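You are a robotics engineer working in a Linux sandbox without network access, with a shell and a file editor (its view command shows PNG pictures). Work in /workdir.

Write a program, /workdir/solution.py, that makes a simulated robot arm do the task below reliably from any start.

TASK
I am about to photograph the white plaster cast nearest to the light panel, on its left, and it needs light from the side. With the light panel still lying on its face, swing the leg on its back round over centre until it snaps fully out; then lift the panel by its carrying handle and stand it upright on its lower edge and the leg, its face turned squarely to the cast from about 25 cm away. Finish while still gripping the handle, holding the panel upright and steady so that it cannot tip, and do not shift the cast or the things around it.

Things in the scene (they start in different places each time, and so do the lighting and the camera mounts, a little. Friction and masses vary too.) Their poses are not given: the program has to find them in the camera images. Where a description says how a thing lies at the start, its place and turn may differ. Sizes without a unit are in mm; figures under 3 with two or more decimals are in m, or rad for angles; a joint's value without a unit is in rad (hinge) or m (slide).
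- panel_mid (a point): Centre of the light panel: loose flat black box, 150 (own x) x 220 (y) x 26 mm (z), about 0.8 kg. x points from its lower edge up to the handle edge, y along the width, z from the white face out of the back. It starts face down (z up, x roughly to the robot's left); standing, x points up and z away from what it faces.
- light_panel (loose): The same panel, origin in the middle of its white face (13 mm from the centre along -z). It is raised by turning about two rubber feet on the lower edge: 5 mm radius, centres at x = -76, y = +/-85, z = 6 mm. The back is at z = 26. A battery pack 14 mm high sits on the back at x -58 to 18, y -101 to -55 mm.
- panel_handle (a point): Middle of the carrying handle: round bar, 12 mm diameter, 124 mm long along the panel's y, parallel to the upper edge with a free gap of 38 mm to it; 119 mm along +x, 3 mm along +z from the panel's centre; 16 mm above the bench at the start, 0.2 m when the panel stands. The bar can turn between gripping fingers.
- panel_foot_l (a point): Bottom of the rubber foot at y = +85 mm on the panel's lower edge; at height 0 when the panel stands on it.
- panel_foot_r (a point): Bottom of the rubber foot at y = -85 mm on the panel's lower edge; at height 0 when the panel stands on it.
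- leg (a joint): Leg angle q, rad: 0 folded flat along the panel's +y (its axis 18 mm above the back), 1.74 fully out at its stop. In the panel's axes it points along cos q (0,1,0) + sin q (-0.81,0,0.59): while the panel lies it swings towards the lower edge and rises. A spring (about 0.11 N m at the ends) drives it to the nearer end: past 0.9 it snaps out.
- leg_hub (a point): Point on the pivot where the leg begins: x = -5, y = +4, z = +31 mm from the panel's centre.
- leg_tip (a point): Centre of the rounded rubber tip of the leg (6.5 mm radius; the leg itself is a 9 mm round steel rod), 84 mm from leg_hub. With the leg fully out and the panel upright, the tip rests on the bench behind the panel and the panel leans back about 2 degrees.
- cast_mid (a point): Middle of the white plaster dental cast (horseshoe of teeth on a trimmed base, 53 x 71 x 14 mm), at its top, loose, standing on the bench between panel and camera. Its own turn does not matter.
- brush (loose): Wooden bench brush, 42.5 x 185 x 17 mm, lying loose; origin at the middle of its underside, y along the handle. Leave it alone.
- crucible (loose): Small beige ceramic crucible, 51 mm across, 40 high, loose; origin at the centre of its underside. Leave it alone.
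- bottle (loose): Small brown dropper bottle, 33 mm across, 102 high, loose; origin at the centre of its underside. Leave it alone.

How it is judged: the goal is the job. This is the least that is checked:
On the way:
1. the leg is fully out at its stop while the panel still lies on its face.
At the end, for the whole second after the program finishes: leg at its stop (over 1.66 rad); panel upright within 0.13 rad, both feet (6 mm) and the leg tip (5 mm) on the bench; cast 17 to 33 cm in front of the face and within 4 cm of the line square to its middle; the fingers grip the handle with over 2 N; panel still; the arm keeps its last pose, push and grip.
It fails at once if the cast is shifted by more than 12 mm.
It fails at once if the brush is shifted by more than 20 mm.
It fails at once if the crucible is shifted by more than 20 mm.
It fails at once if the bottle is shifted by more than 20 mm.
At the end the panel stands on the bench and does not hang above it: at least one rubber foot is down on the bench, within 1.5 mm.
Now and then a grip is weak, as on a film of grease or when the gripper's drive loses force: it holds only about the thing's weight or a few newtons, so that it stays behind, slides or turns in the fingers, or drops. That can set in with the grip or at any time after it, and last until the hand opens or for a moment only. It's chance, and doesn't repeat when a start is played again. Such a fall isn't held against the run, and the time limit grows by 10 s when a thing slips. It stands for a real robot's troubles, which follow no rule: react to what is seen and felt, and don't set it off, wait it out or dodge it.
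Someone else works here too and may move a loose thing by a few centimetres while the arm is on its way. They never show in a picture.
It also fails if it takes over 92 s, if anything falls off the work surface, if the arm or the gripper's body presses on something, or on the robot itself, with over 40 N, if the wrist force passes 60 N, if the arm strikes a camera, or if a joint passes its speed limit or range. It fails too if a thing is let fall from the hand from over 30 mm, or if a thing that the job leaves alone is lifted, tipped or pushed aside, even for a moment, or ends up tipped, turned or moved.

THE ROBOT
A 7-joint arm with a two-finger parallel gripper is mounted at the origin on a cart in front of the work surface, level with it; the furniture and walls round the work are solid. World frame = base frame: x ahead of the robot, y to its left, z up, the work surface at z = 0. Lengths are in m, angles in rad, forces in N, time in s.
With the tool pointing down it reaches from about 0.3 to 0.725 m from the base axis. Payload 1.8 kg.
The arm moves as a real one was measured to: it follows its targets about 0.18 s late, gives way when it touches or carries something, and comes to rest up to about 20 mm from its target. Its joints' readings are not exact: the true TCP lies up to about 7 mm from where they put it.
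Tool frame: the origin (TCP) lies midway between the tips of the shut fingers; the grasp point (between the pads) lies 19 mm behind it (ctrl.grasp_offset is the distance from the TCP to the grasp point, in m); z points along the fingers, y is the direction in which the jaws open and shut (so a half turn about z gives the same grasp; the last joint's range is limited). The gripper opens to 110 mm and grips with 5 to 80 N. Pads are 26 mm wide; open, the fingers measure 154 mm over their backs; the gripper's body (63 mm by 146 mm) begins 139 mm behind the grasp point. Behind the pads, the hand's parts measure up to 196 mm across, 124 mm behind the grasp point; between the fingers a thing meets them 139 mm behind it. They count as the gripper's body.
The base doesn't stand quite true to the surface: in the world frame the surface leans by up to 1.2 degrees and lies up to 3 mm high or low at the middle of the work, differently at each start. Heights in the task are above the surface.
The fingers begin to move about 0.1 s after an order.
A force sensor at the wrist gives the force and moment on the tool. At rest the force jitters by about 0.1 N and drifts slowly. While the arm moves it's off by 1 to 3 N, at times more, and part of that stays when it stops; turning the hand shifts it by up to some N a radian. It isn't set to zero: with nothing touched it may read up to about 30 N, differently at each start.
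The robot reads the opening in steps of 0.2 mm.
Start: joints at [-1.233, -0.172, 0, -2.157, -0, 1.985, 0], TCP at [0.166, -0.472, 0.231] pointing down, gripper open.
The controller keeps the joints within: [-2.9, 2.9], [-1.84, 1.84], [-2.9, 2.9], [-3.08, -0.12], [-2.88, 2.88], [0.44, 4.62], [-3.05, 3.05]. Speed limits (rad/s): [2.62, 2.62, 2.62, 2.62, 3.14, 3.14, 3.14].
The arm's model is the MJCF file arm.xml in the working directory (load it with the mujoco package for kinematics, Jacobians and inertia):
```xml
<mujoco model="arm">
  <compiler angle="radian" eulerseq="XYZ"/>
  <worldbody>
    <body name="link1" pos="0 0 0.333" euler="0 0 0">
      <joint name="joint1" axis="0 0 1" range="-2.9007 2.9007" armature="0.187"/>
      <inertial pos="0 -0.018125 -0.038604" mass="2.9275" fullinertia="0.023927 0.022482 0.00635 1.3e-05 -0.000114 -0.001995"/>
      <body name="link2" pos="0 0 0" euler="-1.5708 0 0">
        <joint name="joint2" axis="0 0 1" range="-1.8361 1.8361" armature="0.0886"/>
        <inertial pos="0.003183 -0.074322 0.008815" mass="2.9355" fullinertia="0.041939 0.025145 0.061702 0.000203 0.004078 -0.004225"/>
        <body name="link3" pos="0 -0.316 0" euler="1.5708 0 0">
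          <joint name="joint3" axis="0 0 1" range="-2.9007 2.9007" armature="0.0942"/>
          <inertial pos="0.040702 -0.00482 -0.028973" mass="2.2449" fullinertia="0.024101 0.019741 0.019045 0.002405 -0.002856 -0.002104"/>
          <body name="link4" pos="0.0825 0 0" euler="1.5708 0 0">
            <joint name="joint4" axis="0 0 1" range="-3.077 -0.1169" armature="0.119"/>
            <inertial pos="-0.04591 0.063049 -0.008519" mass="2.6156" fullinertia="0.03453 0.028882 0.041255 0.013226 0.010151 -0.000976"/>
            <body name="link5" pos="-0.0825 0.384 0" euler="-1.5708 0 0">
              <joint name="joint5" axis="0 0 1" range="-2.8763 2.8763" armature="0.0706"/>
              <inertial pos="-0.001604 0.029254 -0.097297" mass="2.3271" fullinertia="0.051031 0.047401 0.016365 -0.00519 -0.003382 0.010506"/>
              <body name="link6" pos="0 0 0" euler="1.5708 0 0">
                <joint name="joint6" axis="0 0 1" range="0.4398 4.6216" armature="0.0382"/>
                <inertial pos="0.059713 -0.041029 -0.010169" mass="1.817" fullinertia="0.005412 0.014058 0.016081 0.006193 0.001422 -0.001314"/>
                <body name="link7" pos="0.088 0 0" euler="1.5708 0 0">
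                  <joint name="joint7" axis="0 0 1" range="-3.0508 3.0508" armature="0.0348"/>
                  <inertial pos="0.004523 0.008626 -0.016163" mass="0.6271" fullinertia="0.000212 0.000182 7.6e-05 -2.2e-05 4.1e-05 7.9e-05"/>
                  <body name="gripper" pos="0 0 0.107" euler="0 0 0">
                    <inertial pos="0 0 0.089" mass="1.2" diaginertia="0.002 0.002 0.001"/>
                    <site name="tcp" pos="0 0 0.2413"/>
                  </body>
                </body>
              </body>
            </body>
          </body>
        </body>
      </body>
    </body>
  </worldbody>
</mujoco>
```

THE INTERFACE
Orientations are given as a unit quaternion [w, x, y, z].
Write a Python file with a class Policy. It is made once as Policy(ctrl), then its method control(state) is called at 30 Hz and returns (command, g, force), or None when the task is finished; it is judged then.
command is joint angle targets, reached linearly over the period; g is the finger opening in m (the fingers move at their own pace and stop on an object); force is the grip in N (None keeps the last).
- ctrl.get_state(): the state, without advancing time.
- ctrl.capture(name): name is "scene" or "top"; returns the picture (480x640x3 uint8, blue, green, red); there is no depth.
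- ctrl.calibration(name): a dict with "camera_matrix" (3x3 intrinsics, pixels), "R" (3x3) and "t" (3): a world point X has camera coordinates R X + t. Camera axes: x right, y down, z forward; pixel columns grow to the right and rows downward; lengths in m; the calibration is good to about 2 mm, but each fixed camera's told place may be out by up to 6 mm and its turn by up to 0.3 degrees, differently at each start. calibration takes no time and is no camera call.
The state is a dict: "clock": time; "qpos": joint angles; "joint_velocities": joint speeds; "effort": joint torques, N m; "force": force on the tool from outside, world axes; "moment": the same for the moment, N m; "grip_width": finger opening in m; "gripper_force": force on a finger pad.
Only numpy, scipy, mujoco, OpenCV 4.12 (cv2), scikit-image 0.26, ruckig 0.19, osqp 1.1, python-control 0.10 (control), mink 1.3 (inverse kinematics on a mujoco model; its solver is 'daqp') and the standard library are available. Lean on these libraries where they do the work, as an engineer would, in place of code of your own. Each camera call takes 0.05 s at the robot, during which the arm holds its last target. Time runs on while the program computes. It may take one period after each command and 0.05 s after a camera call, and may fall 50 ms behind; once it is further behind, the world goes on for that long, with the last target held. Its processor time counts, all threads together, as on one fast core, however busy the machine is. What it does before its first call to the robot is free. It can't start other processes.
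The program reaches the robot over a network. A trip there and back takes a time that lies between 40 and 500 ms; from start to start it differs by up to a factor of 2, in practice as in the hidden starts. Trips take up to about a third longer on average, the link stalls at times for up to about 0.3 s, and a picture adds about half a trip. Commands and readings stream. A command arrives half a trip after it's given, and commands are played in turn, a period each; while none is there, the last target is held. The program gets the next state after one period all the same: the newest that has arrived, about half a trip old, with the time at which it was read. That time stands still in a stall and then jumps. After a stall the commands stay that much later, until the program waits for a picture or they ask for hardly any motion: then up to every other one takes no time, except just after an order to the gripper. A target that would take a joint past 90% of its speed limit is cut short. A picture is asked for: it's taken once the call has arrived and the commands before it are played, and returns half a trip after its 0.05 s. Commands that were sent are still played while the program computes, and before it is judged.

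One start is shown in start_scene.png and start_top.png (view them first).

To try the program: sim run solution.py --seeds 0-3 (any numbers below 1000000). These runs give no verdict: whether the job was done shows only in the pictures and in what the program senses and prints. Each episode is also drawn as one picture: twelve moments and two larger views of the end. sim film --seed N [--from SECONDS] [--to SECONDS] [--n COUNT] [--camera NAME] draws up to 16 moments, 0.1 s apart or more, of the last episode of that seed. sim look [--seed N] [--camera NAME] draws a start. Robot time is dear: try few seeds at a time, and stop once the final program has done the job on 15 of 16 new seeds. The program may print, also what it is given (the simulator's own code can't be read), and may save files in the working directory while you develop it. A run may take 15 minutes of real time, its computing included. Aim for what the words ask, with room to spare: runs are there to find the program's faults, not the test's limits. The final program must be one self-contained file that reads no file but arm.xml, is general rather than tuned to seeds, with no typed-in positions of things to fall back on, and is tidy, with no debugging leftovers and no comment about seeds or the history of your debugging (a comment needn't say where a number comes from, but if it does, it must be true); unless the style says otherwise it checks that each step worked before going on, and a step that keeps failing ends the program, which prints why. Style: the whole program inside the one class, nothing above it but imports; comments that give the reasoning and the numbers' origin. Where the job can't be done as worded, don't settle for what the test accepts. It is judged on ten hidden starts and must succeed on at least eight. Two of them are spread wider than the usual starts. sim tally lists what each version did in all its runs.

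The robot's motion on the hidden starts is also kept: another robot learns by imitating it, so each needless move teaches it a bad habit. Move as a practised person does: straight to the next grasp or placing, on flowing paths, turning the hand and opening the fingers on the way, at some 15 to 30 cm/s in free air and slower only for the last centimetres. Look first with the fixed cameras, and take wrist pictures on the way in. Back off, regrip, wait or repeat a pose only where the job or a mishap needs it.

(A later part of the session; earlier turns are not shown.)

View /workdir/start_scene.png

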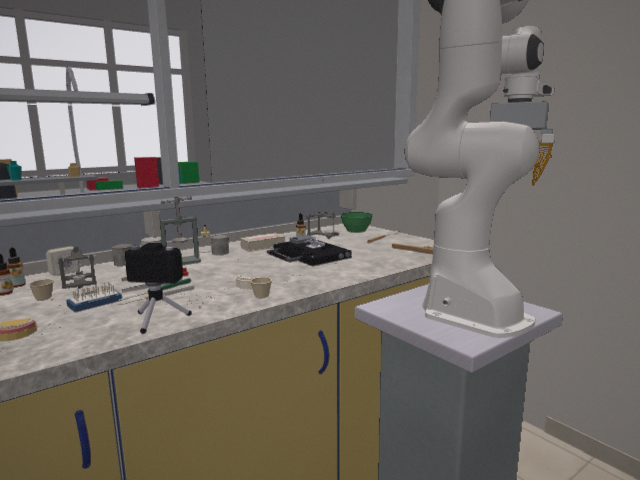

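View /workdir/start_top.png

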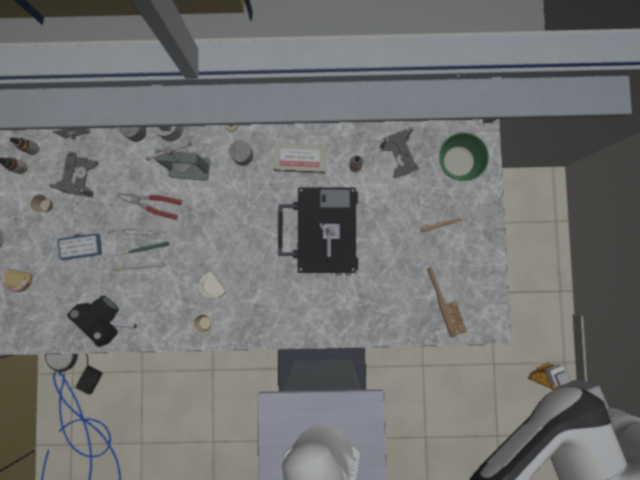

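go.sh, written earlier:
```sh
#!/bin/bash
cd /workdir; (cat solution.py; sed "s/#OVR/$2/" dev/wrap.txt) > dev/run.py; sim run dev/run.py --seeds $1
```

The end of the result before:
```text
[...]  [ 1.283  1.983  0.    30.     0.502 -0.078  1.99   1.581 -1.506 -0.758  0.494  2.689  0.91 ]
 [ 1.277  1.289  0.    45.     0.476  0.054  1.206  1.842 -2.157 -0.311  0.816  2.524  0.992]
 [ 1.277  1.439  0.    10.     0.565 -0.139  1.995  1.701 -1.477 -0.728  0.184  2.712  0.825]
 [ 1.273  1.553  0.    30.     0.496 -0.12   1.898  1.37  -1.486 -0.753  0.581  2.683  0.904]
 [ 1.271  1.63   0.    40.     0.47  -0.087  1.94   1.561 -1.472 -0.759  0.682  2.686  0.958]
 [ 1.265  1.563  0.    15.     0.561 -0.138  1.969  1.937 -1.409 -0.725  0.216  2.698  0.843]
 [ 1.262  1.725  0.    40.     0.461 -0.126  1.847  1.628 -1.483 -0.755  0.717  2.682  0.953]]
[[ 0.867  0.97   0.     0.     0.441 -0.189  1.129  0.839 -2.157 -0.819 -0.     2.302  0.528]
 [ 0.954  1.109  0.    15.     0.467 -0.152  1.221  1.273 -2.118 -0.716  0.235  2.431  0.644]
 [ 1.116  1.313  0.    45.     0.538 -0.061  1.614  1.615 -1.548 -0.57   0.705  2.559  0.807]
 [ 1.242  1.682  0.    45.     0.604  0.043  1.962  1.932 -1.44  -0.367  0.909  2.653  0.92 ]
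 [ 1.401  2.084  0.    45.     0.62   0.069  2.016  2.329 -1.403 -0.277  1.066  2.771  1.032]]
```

```bash
cd /workdir; PYTHONPATH=dev python3 - <<'E'
from ed import *
rep("np.arange(45, -1, -5)","np.arange(45, 24, -5)")
rep("turns with the panel, as far as the arm's reach allows.","turns with the panel: by 45 degrees, or less where that would stretch the arm too far.")
rep("not self.within_reach(pose):","np.hypot(*centre[:2]) > self.FARTHEST - 0.04:")
rep("0.3, 0.71   # the wrist's working range","0.3, 0.725  # the arm's working range")
save()
E
python3 dev/kin.py;  dev/go.sh 9,11,12,13 | grep -v drawn | tee /tmp/o
```

```text
[[ 13.847 164.767   0.05   25.      0.612  -0.151   1.996   1.643  -0.217  -0.673   0.447   2.68    0.844]
 [  1.958  11.127   0.     25.      0.604  -0.179   1.861   1.842  -0.543  -0.656   0.433   2.627   0.784]
 [  1.785   8.208   0.     25.      0.615  -0.171   1.824   1.811  -0.609  -0.634   0.36    2.589   0.739]
 [  1.675   5.671   0.     25.      0.587  -0.189   1.892   1.932  -0.715  -0.682   0.41    2.67    0.836]
 [  1.452   2.533   0.     25.      0.565  -0.139   1.995   1.701  -1.05   -0.728   0.425   2.712   0.892]
 [  1.427   3.361   0.     25.      0.618  -0.121   1.868   1.928  -0.871  -0.632   0.39    2.575   0.742]
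 [  1.401   1.772   0.     40.      0.447  -0.14    1.971   1.802  -1.374  -0.819   0.645   2.771   1.04 ]
 [  1.389   2.843   0.     25.      0.613  -0.071   1.976   2.329  -0.949  -0.652   0.301   2.602   1.039]
 [  1.384   2.198   0.     25.      0.546  -0.158   1.961   1.649  -1.156  -0.744   0.462   2.723   0.909]
 [  1.38    2.246   0.     25.      0.561  -0.138   1.969   1.937  -1.131  -0.725   0.327   2.698   0.879]
 [  1.361   2.849   0.     25.      0.591  -0.186   1.767   1.796  -0.962  -0.645   0.406   2.59    0.748]
 [  1.348   1.808   0.     25.      0.527  -0.142   1.995   1.495  -1.284  -0.771   0.486   2.744   0.937]]
[[  0.886   0.972   0.     25.      0.441  -0.189   1.129   0.839  -2.157  -0.819   0.301   2.302   0.602]
 [  0.954   1.109   0.     25.      0.467  -0.152   1.221   1.273  -2.118  -0.716   0.412   2.431   0.685]
 [  1.121   1.461   0.     45.      0.538  -0.061   1.614   1.615  -1.548  -0.57    0.715   2.559   0.816]
 [  1.284   2.151   0.     45.      0.604   0.043   1.962   1.932  -1.215  -0.367   0.909   2.653   0.927]
 [ 13.847 164.767   0.05   45.      0.62    0.069   2.016   2.329  -0.217  -0.277   1.066   2.771   1.04 ]]
seed 9: ran (17.44 s, 0.29 s of it while the program computed)
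  peaks (forces smoothed over 0.04 s; joint_speed as a share of its limit): {'wrist_N': 15.59, 'joint_speed': 0.46}; upsets: ['light_panel was moved 22 mm at 2.5 s']
  printed:
    DBG met [np.float64(0.0026330587918496446)] 0.002246571398551664
    DBG grip -0.00013075662595709876 [-0.001  -0.0009 -0.0001] [[-0.5993 -0.1693  0.7036]
     [-0.0473  0.0803  0.0158]]
    DBG lean True 0.03120698197762917 35.0 0.0003749978953772881
    DBG firm True depth 0.0129 drift [0.0004 0.0002 0.    ] W [ 0.16 -2.98 10.95 -0.52 -1.1  -0.48] 24.01518965139985 0.009000000000000001
    The cast is 25.9 cm in front of the face, 0.2 cm off its axis.
    Done: the panel stands on its feet and leg, facing the cast, and the handle is held.
    log fb97de
seed 11: ran (18.47 s, 0.3 s of it while the program computed)
  peaks (forces smoothed over 0.04 s; joint_speed as a share of its limit): {'wrist_N': 11.72, 'joint_speed': 0.34}
  printed:
    DBG met [np.float64(0.008468696319718144)] -0.0014451434352301422
    DBG grip 0.0019925054194885354 [-0.0016 -0.0016  0.002 ] [[-0.0045  0.2686  2.579 ]
     [ 0.1421  0.1625 -0.0774]]
    DBG lean True 0.035309191042597506 45.0 0.000543397706057297
    DBG firm True depth 0.0148 drift [0.0003 0.0001 0.0001] W [-0.7  -2.01  8.51 -0.18 -1.37 -0.48] 24.006184805184603 0.009000000000000001
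    The cast is 26.5 cm in front of the face, 0.1 cm off its axis.
    Done: the panel stands on its feet and leg, facing the cast, and the handle is held.
    log ee3941
seed 12: ran (17.14 s, 0.3 s of it while the program computed)
  peaks (forces smoothed over 0.04 s; joint_speed as a share of its limit): {'wrist_N': 11.93, 'joint_speed': 0.34}
  printed:
    DBG met [np.float64(0.0015295225340300393)] 0.002217394146096033
    DBG grip 0.0021227759118945836 [-0.0013 -0.0014  0.0021] [[ 0.5025  0.2287  1.2258]
     [ 0.0605 -0.1488 -0.0181]]
    DBG lean True 0.03580234746039163 45.0 0.0007184443666292117
    DBG firm True depth 0.0105 drift [0.0005 0.0002 0.0001] W [ 2.28 -2.3   9.66 -0.41 -1.35 -0.56] 24.008241668343544 0.009000000000000001
    The cast is 26.5 cm in front of the face, 0.3 cm off its axis.
    Done: the panel stands on its feet and leg, facing the cast, and the handle is held.
    log 974d7d
seed 13: ran (15.71 s, 0.24 s of it while the program computed)
  peaks (forces smoothed over 0.04 s; joint_speed as a share of its limit): {'wrist_N': 11.88, 'joint_speed': 0.33}; upsets: ['light_panel was moved 32 mm at 2.0 s']
  printed:
    DBG met [np.float64(0.0006772769791219044)] 0.002321575762371961
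    DBG grip 0.0009423183257905613 [-0.0011 -0.0013  0.0009] [[-0.3329  0.5089  1.7606]
     [ 0.22    0.0782 -0.037 ]]
    DBG lean True 0.0024640081090642808 45.0 0.0
    DBG firm True depth 0.0143 drift [ 0.0002 -0.0002 -0.0002] W [-2.16 -2.48  8.22 -0.24 -1.41 -0.28] 24.06933040358126 0.009000000000000001
    The cast is 23.2 cm in front of the face, 0.7 cm off its axis.
    Done: the panel stands on its feet and leg, facing the cast, and the handle is held.
    log d445ae
4 run
```

```bash
cd /workdir; python3 dev/en.py d445ae:3 974d7d:4.5; python3 - <<'E'
import sys; sys.path[:0]=['.','dev']
from tv import *
d=pickle.load(open('dev/data/r_d445ae.pkl','rb')); p=Policy(C(d['cal'])); R=p.panel_axes(d['log'][-1][2][3])
for l in d['log'][-26:]:
    p.sense(l[0]); print(round(l[0]['clock'],3),(p.velocity@R)*1e3,l[0]['moment']@R,(l[2][:3]-p.tcp)@R*1e3)
E
```

View /tmp/a.png

```text
13.108 [ -7.764   4.56  -41.498] [ 0.032  3.302 -0.083] [-1.475  0.571 -7.333]
13.142 [-13.171  -2.988 -44.37 ] [ 0.097  3.452 -0.051] [-1.172  0.556 -6.325]
13.167 [-12.274  -4.233 -45.937] [ 0.085  3.439 -0.066] [-0.876  0.644 -5.458]
13.217 [-11.711  -4.779 -44.704] [ 0.05   3.524 -0.096] [-0.302  0.906 -3.333]
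13.25 [-13.323  -6.635 -43.569] [ 0.056  3.599 -0.1  ] [ 0.07   1.09  -1.931]
13.283 [ -0.575 -29.189 -27.24 ] [-0.264  2.991 -0.461] [ 0.516  1.354 -0.51 ]
13.317 [ -1.09  -25.324  -9.31 ] [-0.298  2.655 -0.564] [0.625 2.278 0.067]
13.342 [ -4.232 -13.148  -8.512] [-0.333  2.422 -0.58 ] [0.718 2.718 0.325]
13.383 [-6.351 -8.08  -3.883] [-0.313  2.204 -0.609] [0.944 3.14  0.59 ]
13.417 [-7.734 -9.276 -5.341] [-0.213  2.214 -0.55 ] [1.187 3.439 0.728]
13.45 [-10.854 -13.767  -7.626] [-0.302  1.888 -0.662] [1.508 3.779 0.996]
13.483 [-12.444 -16.957  -9.058] [-0.514  1.339 -0.874] [1.919 4.207 1.371]
13.508 [-12.081 -16.681  -8.932] [-0.668  0.97  -1.053] [2.243 4.578 1.659]
13.508 [-12.081 -16.681  -8.932] [-0.668  0.97  -1.053] [2.243 4.578 1.659]
13.508 [-12.081 -16.681  -8.932] [-0.668  0.97  -1.053] [2.243 4.578 1.659]
13.508 [-12.081 -16.681  -8.932] [-0.668  0.97  -1.053] [2.243 4.578 1.659]
13.508 [-12.081 -16.681  -8.932] [-0.668  0.97  -1.053] [2.193 4.578 1.659]
13.508 [-12.081 -16.681  -8.932] [-0.668  0.97  -1.053] [1.98  4.578 1.659]
13.508 [-12.081 -16.681  -8.932] [-0.668  0.97  -1.053] [1.513 4.578 1.659]
13.75 [ 0.968  0.547 -1.075] [-0.586 -0.716 -1.004] [1.041 5.461 2.495]
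13.783 [1.51  0.129 0.235] [-0.576 -0.688 -0.969] [1.014 5.465 2.492]
13.817 [0.045 0.197 0.307] [-0.563 -0.706 -0.99 ] [0.803 4.378 1.99 ]
13.85 [-0.909  0.284 -0.185] [-0.566 -0.69  -0.988] [0.6   3.283 1.492]
13.883 [ 0.009 -0.134  0.042] [-0.567 -0.735 -0.987] [0.39  2.189 1.007]
13.9 [ 0.456 -0.037 -0.208] [-0.558 -0.767 -0.986] [0.188 1.097 0.508]
13.942 [ 0.228 -0.191  0.546] [-0.572 -0.863 -0.99 ] [-0.018 -0.004  0.037]
```

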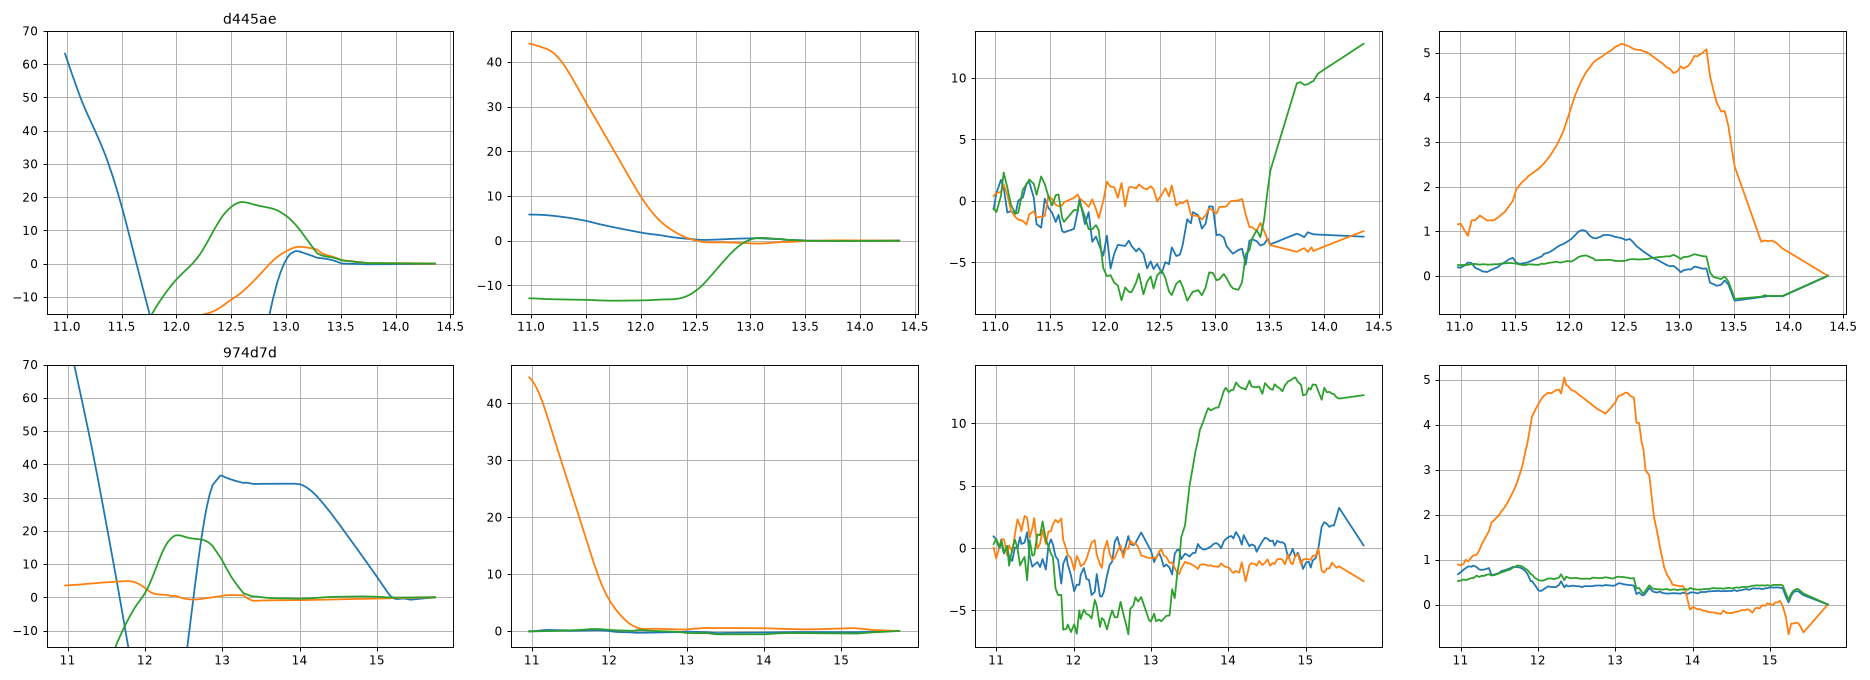

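```bash
cd /workdir; PYTHONPATH=dev python3 - <<'E'
from ed import *
rep("np.arange(45, 24, -5)","np.arange(45, -1, -5)")
rep("< self.FARTHEST\n","< self.FARTHEST + 0.02    # a leaning hand reaches a little further\n")
between("        # When the leg lands","        # A rising hand",'''        # When the leg lands, the handle stops dead from its steady travel and the wrist moment steps
        # by about 0.7 N m. A stalled link stops the hand too, but brings no such step. Travel counts
        # only once it is well under way, as the first readings still show the feet being pressed down.
        def landed():
            speed, moment = -self.velocity @ ahead, self.wrench()[1] @ across
            if speed > 0.015 and (start - self.tcp) @ ahead > 0.007 and (start - self.aim[:3]) @ ahead > 0.016:
                moments[self.state["clock"]] = moment
            return speed < 0.01 and len(moments) > 1 and max(list(moments.values())[-8:]) - moment > 0.35

''')
rep("self.aim[:3], [], []","self.aim[:3], {}, []")
rep('''        # The joints' friction keeps up 2 to 3 N of the push; a little less loads feet and leg alike.
        yield from self.settle(lift=-self.PRESS, push=-0.7)
        return True

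    def settle(self, **force):
        """Leave the hand where it is, exerting just this force."""
        for aim in np.linspace(self.aim, self.way(self.tcp, *self.aim[3:5], **force), 6):
            yield self.command(aim, moving=False)
''','''        # Go on pressing down only. The joints' friction keeps up enough of the push to load the leg.
        for aim in np.linspace(self.aim, self.way(self.tcp, *self.aim[3:5], lift=-self.PRESS), 6):
            yield self.command(aim, moving=False)
        return True
''')
rep('''        start = self.panel
        for pose, speed in ((start, 0.085), (goal, 0.17)):''','''        # The hanging panel leans some 4 degrees further forward than the hand's turn would have it,
        # which puts its feet 13 mm further back.
        start, over = self.panel, goal + 0.013 * self.panel_axes(goal[2])[:, 0]
        for pose, speed in ((start, 0.085), (over, 0.17)):''')
rep("self.way_held(goal, self.CARRIED","self.way_held(over, self.CARRIED")
rep("self.tcp + 0.022 *","self.tcp + 0.03 *")
save()
w=open('dev/wrap.txt').read()
w=w.replace("    #OVR\n","    INJ=None; t0=None\n    #OVR\n    def find_standing_panel(s):\n        r=Base.find_standing_panel(s); print('DBG standing',r,getattr(s,'dbg2',0)); return r\n")
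w=w.replace("            if r is not None: s.log","""            if r is not None and s.INJ:
                if s.t0 is None and eval(s.INJ[0]): s.t0=len(s.log); print('inject',st['clock'])
                if s.t0 is not None and len(s.log)<s.t0+s.INJ[1]: r=(r[0],s.INJ[2],r[2])
            if r is not None: s.log""")
open('dev/wrap.txt','w').write(w)
E
python3 dev/kin.py | tail -5
dev/go.sh 13 | grep -v drawn
dev/go.sh 12 "INJ=('s.aim[6]>39.9',7,0.02)"; python3 dev/pl.py 974d7d
```

View /tmp/a.png

View /tmp/b.png

```text
[[ 0.886  0.972  0.    10.     0.441 -0.189  1.129  0.839 -2.157 -0.819  0.166  2.302  0.616]
 [ 0.954  1.116  0.    25.     0.467 -0.152  1.221  1.273 -2.131 -0.716  0.373  2.431  0.692]
 [ 1.117  1.45   0.    45.     0.538 -0.061  1.614  1.615 -1.549 -0.57   0.73   2.559  0.813]
 [ 1.247  2.031  0.    45.     0.604  0.043  1.962  1.932 -1.238 -0.367  0.92   2.653  0.932]
 [ 1.401  2.49   0.    45.     0.62   0.069  2.016  2.329 -1.169 -0.277  1.079  2.771  1.045]]
seed 13: ran (17.42 s, 0.35 s of it while the program computed)
  peaks (forces smoothed over 0.04 s; joint_speed as a share of its limit): {'wrist_N': 11.33, 'joint_speed': 0.33}; upsets: ['light_panel was moved 32 mm at 2.0 s']
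  printed:
    DBG met [np.float64(0.0008206817416782275)] 0.0023744156196402995
    DBG grip 0.0008924952454465477 [-0.0011 -0.0013  0.0009] [[-0.4522  0.1012  1.545 ]
     [ 0.1339  0.1129 -0.0578]]
    DBG lean True 0.03398542400134155 45.0 0.0003628127400401582
    DBG firm True depth 0.0154 drift [0.     0.0001 0.0001] W [-0.45 -2.81  6.58 -0.43 -1.3  -0.48] 24.018322275951505 0.009000000000000001
    The cast is 25.1 cm in front of the face, 0.6 cm off its axis.
    Done: the panel stands on its feet and leg, facing the cast, and the handle is held.
    log d445ae
1 run
seed 12: ran (24.14 s, 0.38 s of it while the program computed)
  peaks (forces smoothed over 0.04 s; joint_speed as a share of its limit): {'wrist_N': 12.42, 'joint_speed': 0.34}
  printed:
    DBG met [np.float64(0.0017637424327934118)] 0.002223572754352196
    DBG grip 0.002099635513720918 [-0.0014 -0.0015  0.0021] [[ 0.2013 -0.0967  1.1738]
     [ 0.0251 -0.0578 -0.0047]]
    inject 12.1833
    DBG standing False (np.float32(0.38514245), array([0.0075, 0.0094, 0.003 ]))
    The panel slipped from the fingers and is not standing; taking it up again.
    DBG grip 0.003455511110064649 [-0.0019  0.0011  0.0035] [[-1.3968  1.251   3.5316]
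     [ 0.4817  0.3976 -0.0297]]
    DBG lean True 0.03457975166790408 45.0 0.0006964556936517596
    DBG firm True depth 0.0088 drift [0.0004 0.0001 0.0001] W [ 2.01 -2.03  9.91 -0.24 -1.58 -0.39] 24.003439731895924 0.009000000000000001
    The cast is 25.1 cm in front of the face, 0.2 cm off its axis.
    Done: the panel stands on its feet and leg, facing the cast, and the handle is held.
    log 974d7d
seed 12 drawn, picture: /workdir/pics/film_31_12.png
1 run
delay 0.225 [0.13, 3.23, 7.62, 13.37, 15.18, 22.73]
```

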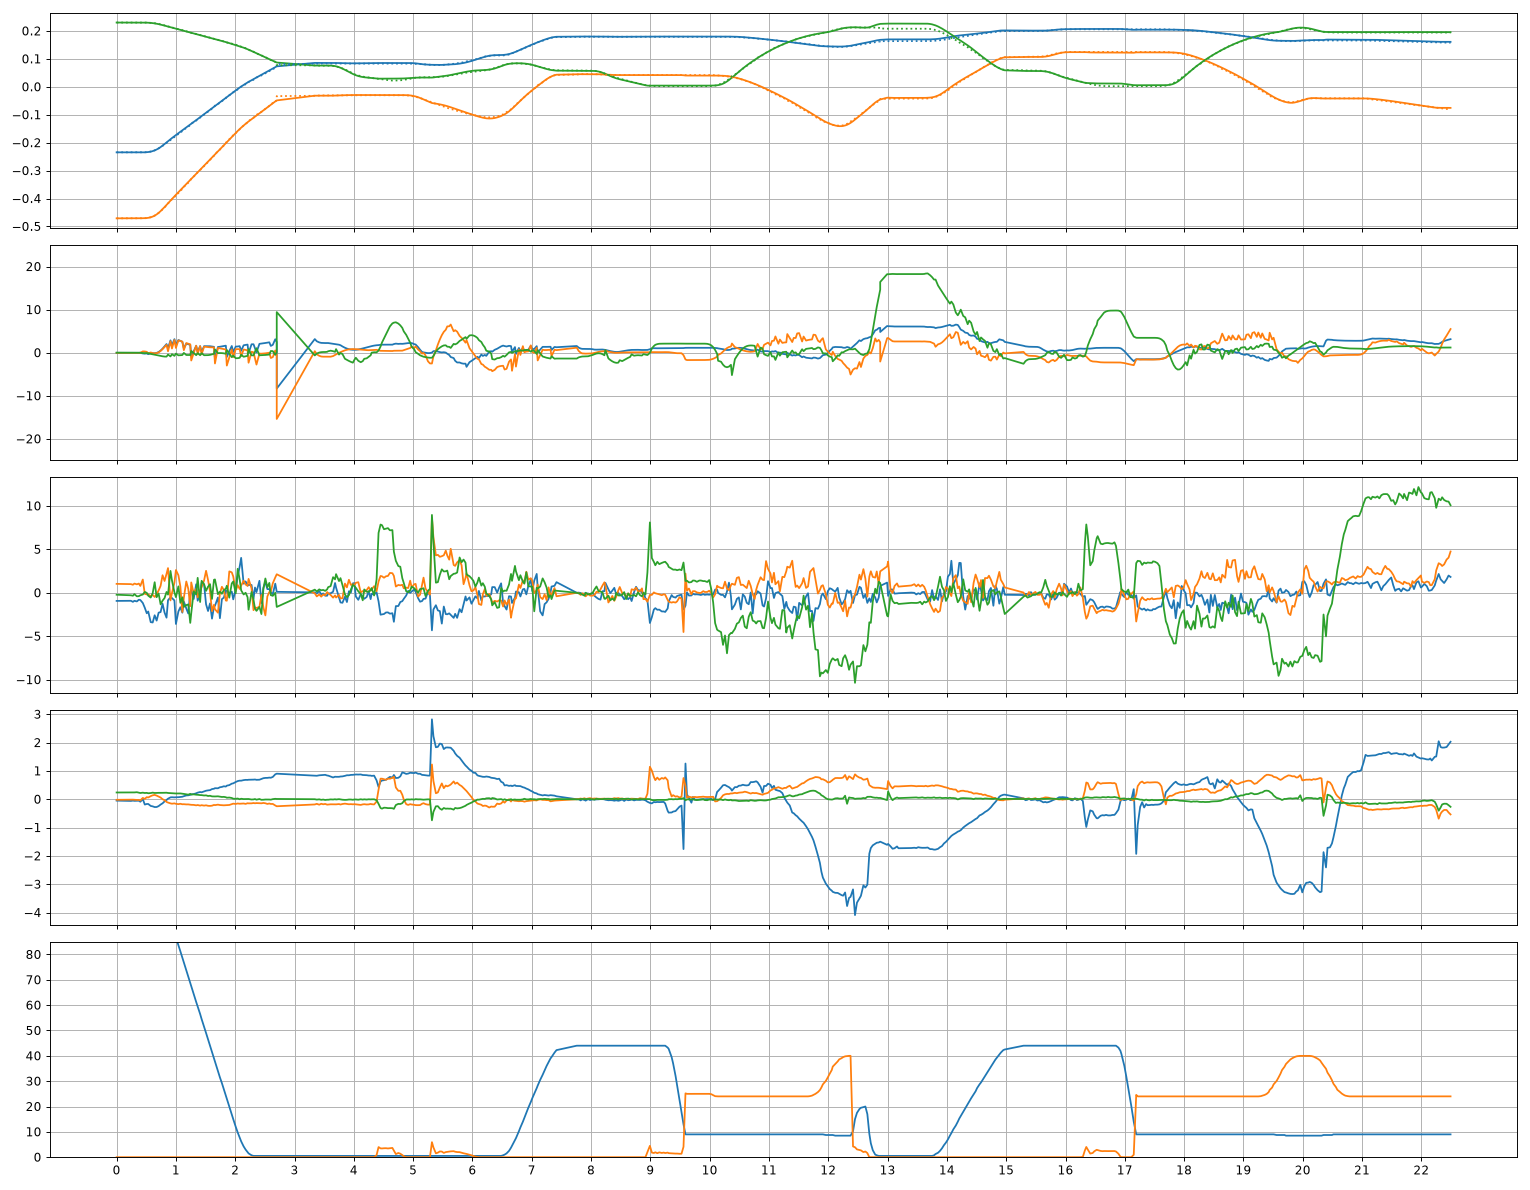

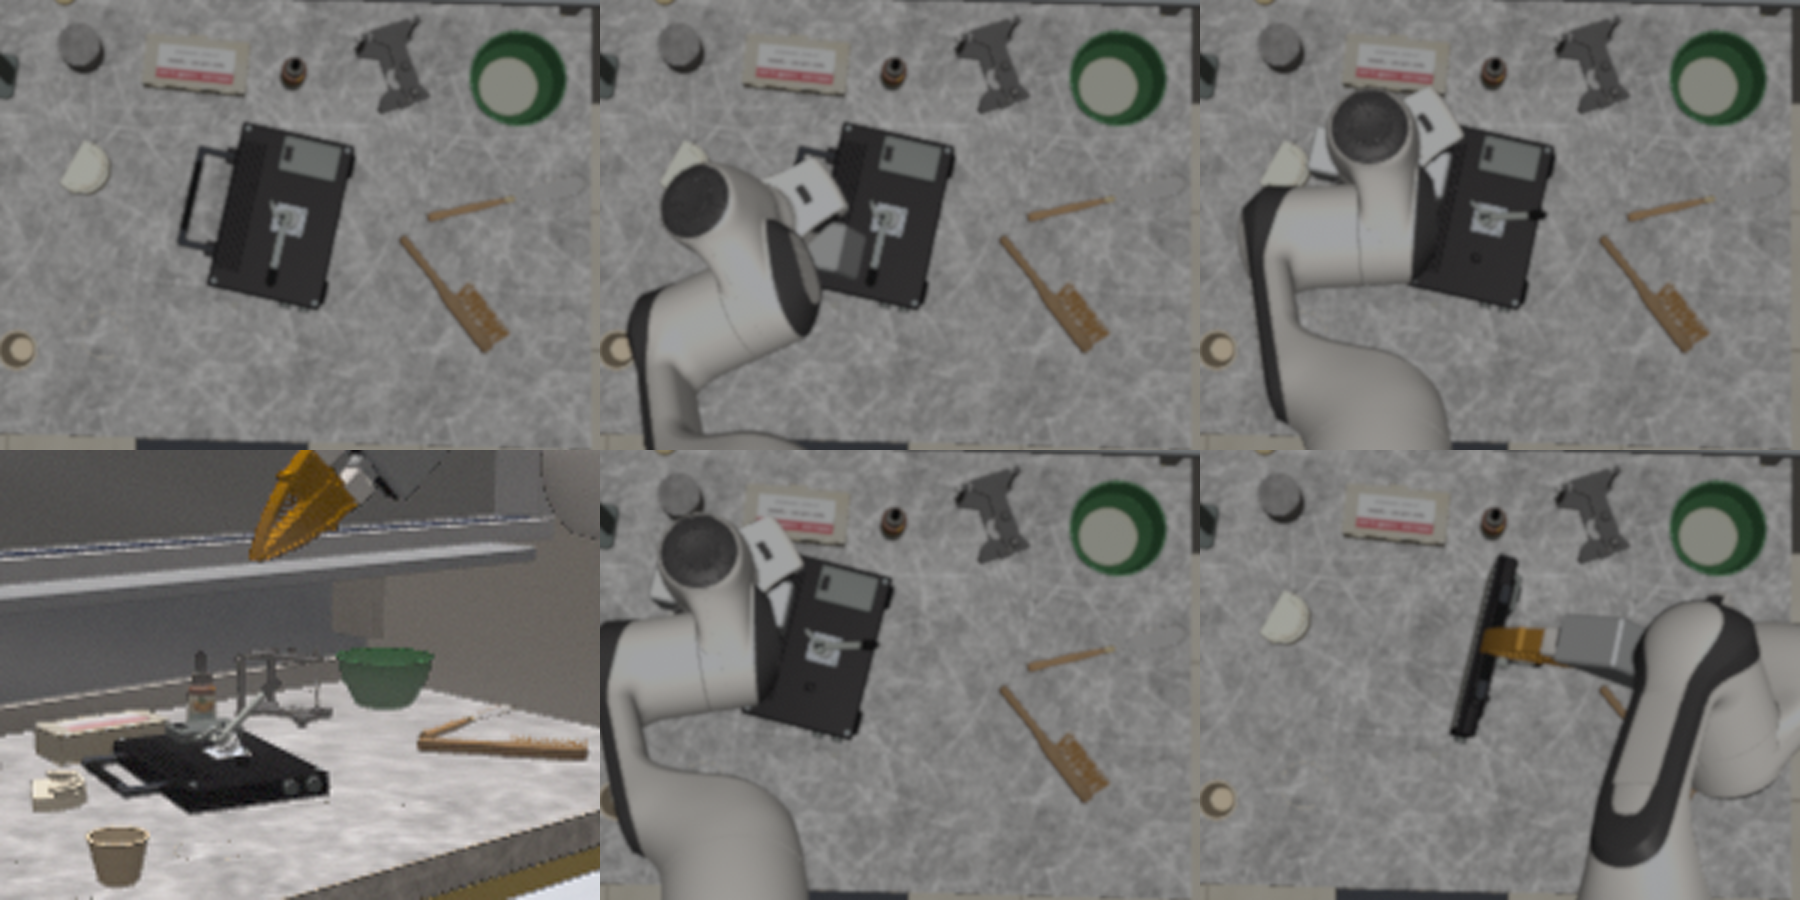

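```bash
cd /workdir; PYTHONPATH=dev python3 - <<'E'
from ed import *
rep("    DISTANCE = 0.25\n","    DISTANCE = 0.26                 # about 25 cm, and far enough for a toppling panel to miss the cast\n    CAST_RADIUS = 0.036\n")
rep('''            tips = self.GRASP * [1, 1, 0]
            yield from self.glide([(self.way_at(tips + [0, 0, 0.036], opening=self.OPENING), 0.12),
                                   (self.way_at(tips, opening=self.OPENING), 0.055)])''','''            # They open less if the outer one would come near something, with 15 mm for it and for error.
            tips = self.GRASP * [1, 1, 0]
            opening = np.clip(2 * (self.clearance(self.place(self.panel, [tips])) - 0.015), 0.024, self.OPENING)
            yield from self.glide([(self.way_at(tips + [0, 0, 0.036], opening=opening), 0.12),
                                   (self.way_at(tips, opening=opening), 0.055)])''')
between("        room = cv2.distanceTransform","        body = [","")
rep("= clearance(","= self.clearance(")
rep("    def choose_place(self):",'''    def clearance(self, points):
        """Least distance along the bench from these points to the things on it."""
        return map_coordinates(self.room, ((points[:, :2] - self.MAP_CORNER) / self.CELL).T, order=1).min()

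    def choose_place(self):''')
between("        if not standing:\n            things","    def level",'''        if not standing and self.cast is not None:
            self.map_clutter(light, warm, hidden, pose)
        return pose

    def map_clutter(self, light, warm, hidden, pose):
        """Whatever is darker than the marble or of another colour is in the way. Hidden parts stay as last seen."""
        things = ((light < -0.33) | (np.abs(warm) > 0.07)).astype(np.uint8)
        self.clutter[~hidden] = cv2.morphologyEx(things, cv2.MORPH_OPEN, np.ones((3, 3)))[~hidden]
        # The panel is no obstacle to itself; the margins take in its knobs, its leg and the blur.
        x, y = self.map_x - pose[0], self.map_y - pose[1]
        along, across = x * np.cos(pose[2]) + y * np.sin(pose[2]), y * np.cos(pose[2]) - x * np.sin(pose[2])
        self.clutter[(along > -0.095) & (along < 0.137) & (np.abs(across) < 0.125)] = False
        self.clutter[(along > -0.108) & (along < 0) & (np.abs(across + 0.012) < 0.025)] = False
        free = ~self.clutter & (np.hypot(self.map_x - self.cast[0], self.map_y - self.cast[1]) > self.CAST_RADIUS)
        self.room = cv2.distanceTransform(free.astype(np.uint8), cv2.DIST_L2, 5) * self.CELL

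''')
rep("self.find_cast(light, warm, hidden, pose)\n\n","self.find_cast(light, warm, hidden, pose)\n")
rep("np.array([0, -0.02, 0.02])","np.array([0, -0.02, -0.035, 0.02])")
save()
w=open('dev/wrap.txt').read()
w=w.replace("    #OVR\n","""    TEST=[]
    #OVR
    def lean_back(s):
        r=yield from Base.lean_back(s)
        t=s.TEST.pop(0) if s.TEST else None
        if t: print('TEST',t,s.state['clock'])
        if t=='soft': return False
        if t=='lost':
            yield from s.hold(.4); a=s.aim.copy(); up=a[:3]+.035*s.panel_axes(a[3],-a[4])[:,2]
            yield from s.glide([(s.way(a[:3],*a[3:5]),.1)]); yield from s.glide([(s.way(a[:3],*a[3:5],.04),.1),(s.way(up,*a[3:5],.04),.1),(s.way(up,*a[3:5]),.1)]); yield from s.hold(.5)
            s.panel[:2]+=[.008,.015]; return False
        if t=='cast': s.cast=s.true_cast
        return r
    def choose_place(s):
        if s.TEST[:1]==['cast']: s.true_cast=s.cast; s.cast=s.cast+[.035,0]
        return Base.choose_place(s)
""")
open('dev/wrap.txt','w').write(w)
E
dev/go.sh 14 "TEST=['cast','soft','lost']" | tee /tmp/o; python3 dev/pl.py $(grep ' log ' /tmp/o | awk '{print $2}')
```

View /tmp/a.png

View /tmp/b.png

```text
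seed 14: ran (35.93 s, 0.42 s of it while the program computed)
  peaks (forces smoothed over 0.04 s; joint_speed as a share of its limit): {'wrist_N': 13.8, 'joint_speed': 0.46}
  printed:
    DBG met [np.float64(-0.0016588745249798908)] 0.0004235510048586329
    DBG grip 0.0013497420365031236 [-0.0016 -0.0013  0.0013] [[ 0.4228  1.3818  2.0802]
     [ 0.4088 -0.1139 -0.0599]]
    DBG lean True 0.028468215967965685 45.0 0.0003319799629096787
    TEST cast 15.2833
    DBG firm True depth 0.0108 drift [ 0.0003 -0.      0.0001] W [ 2.54 -0.6  12.3   0.03 -1.7  -0.19] 24.000933235511184 0.009000000000000001
    The cast is 24.4 cm in front of the face, 4.1 cm off its axis.
    DBG lean True 0.012344018371919846 45.0 4.135433623791984e-06
    TEST soft 18.525
    The upright panel is not held firmly; taking a fresh grip.
    DBG lean True 0.024998308502081543 45.0 0.0009962135819107376
    TEST lost 24.0917
    DBG standing True (np.float32(0.99540246), array([-0.0107, -0.0145,  0.003 ]))
    The upright panel is not held firmly; taking a fresh grip.
    DBG lean True 0.040913001969086975 0.0 0.0015305894628167283
    DBG firm True depth 0.0173 drift [ 0. -0. -0.] W [ 2.39  0.81 12.15  0.36 -0.78 -0.07] 24.02545840381208 0.0075
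    The cast is 24.3 cm in front of the face, 0.0 cm off its axis.
    Done: the panel stands on its feet and leg, facing the cast, and the handle is held.
    log d66f24
seed 14 drawn, picture: /workdir/pics/film_32_14.png
1 run
delay 0.26666666666666666 [0.17, 3.24, 7.78, 15.53, 27.27, 27.9, 34.48]
```

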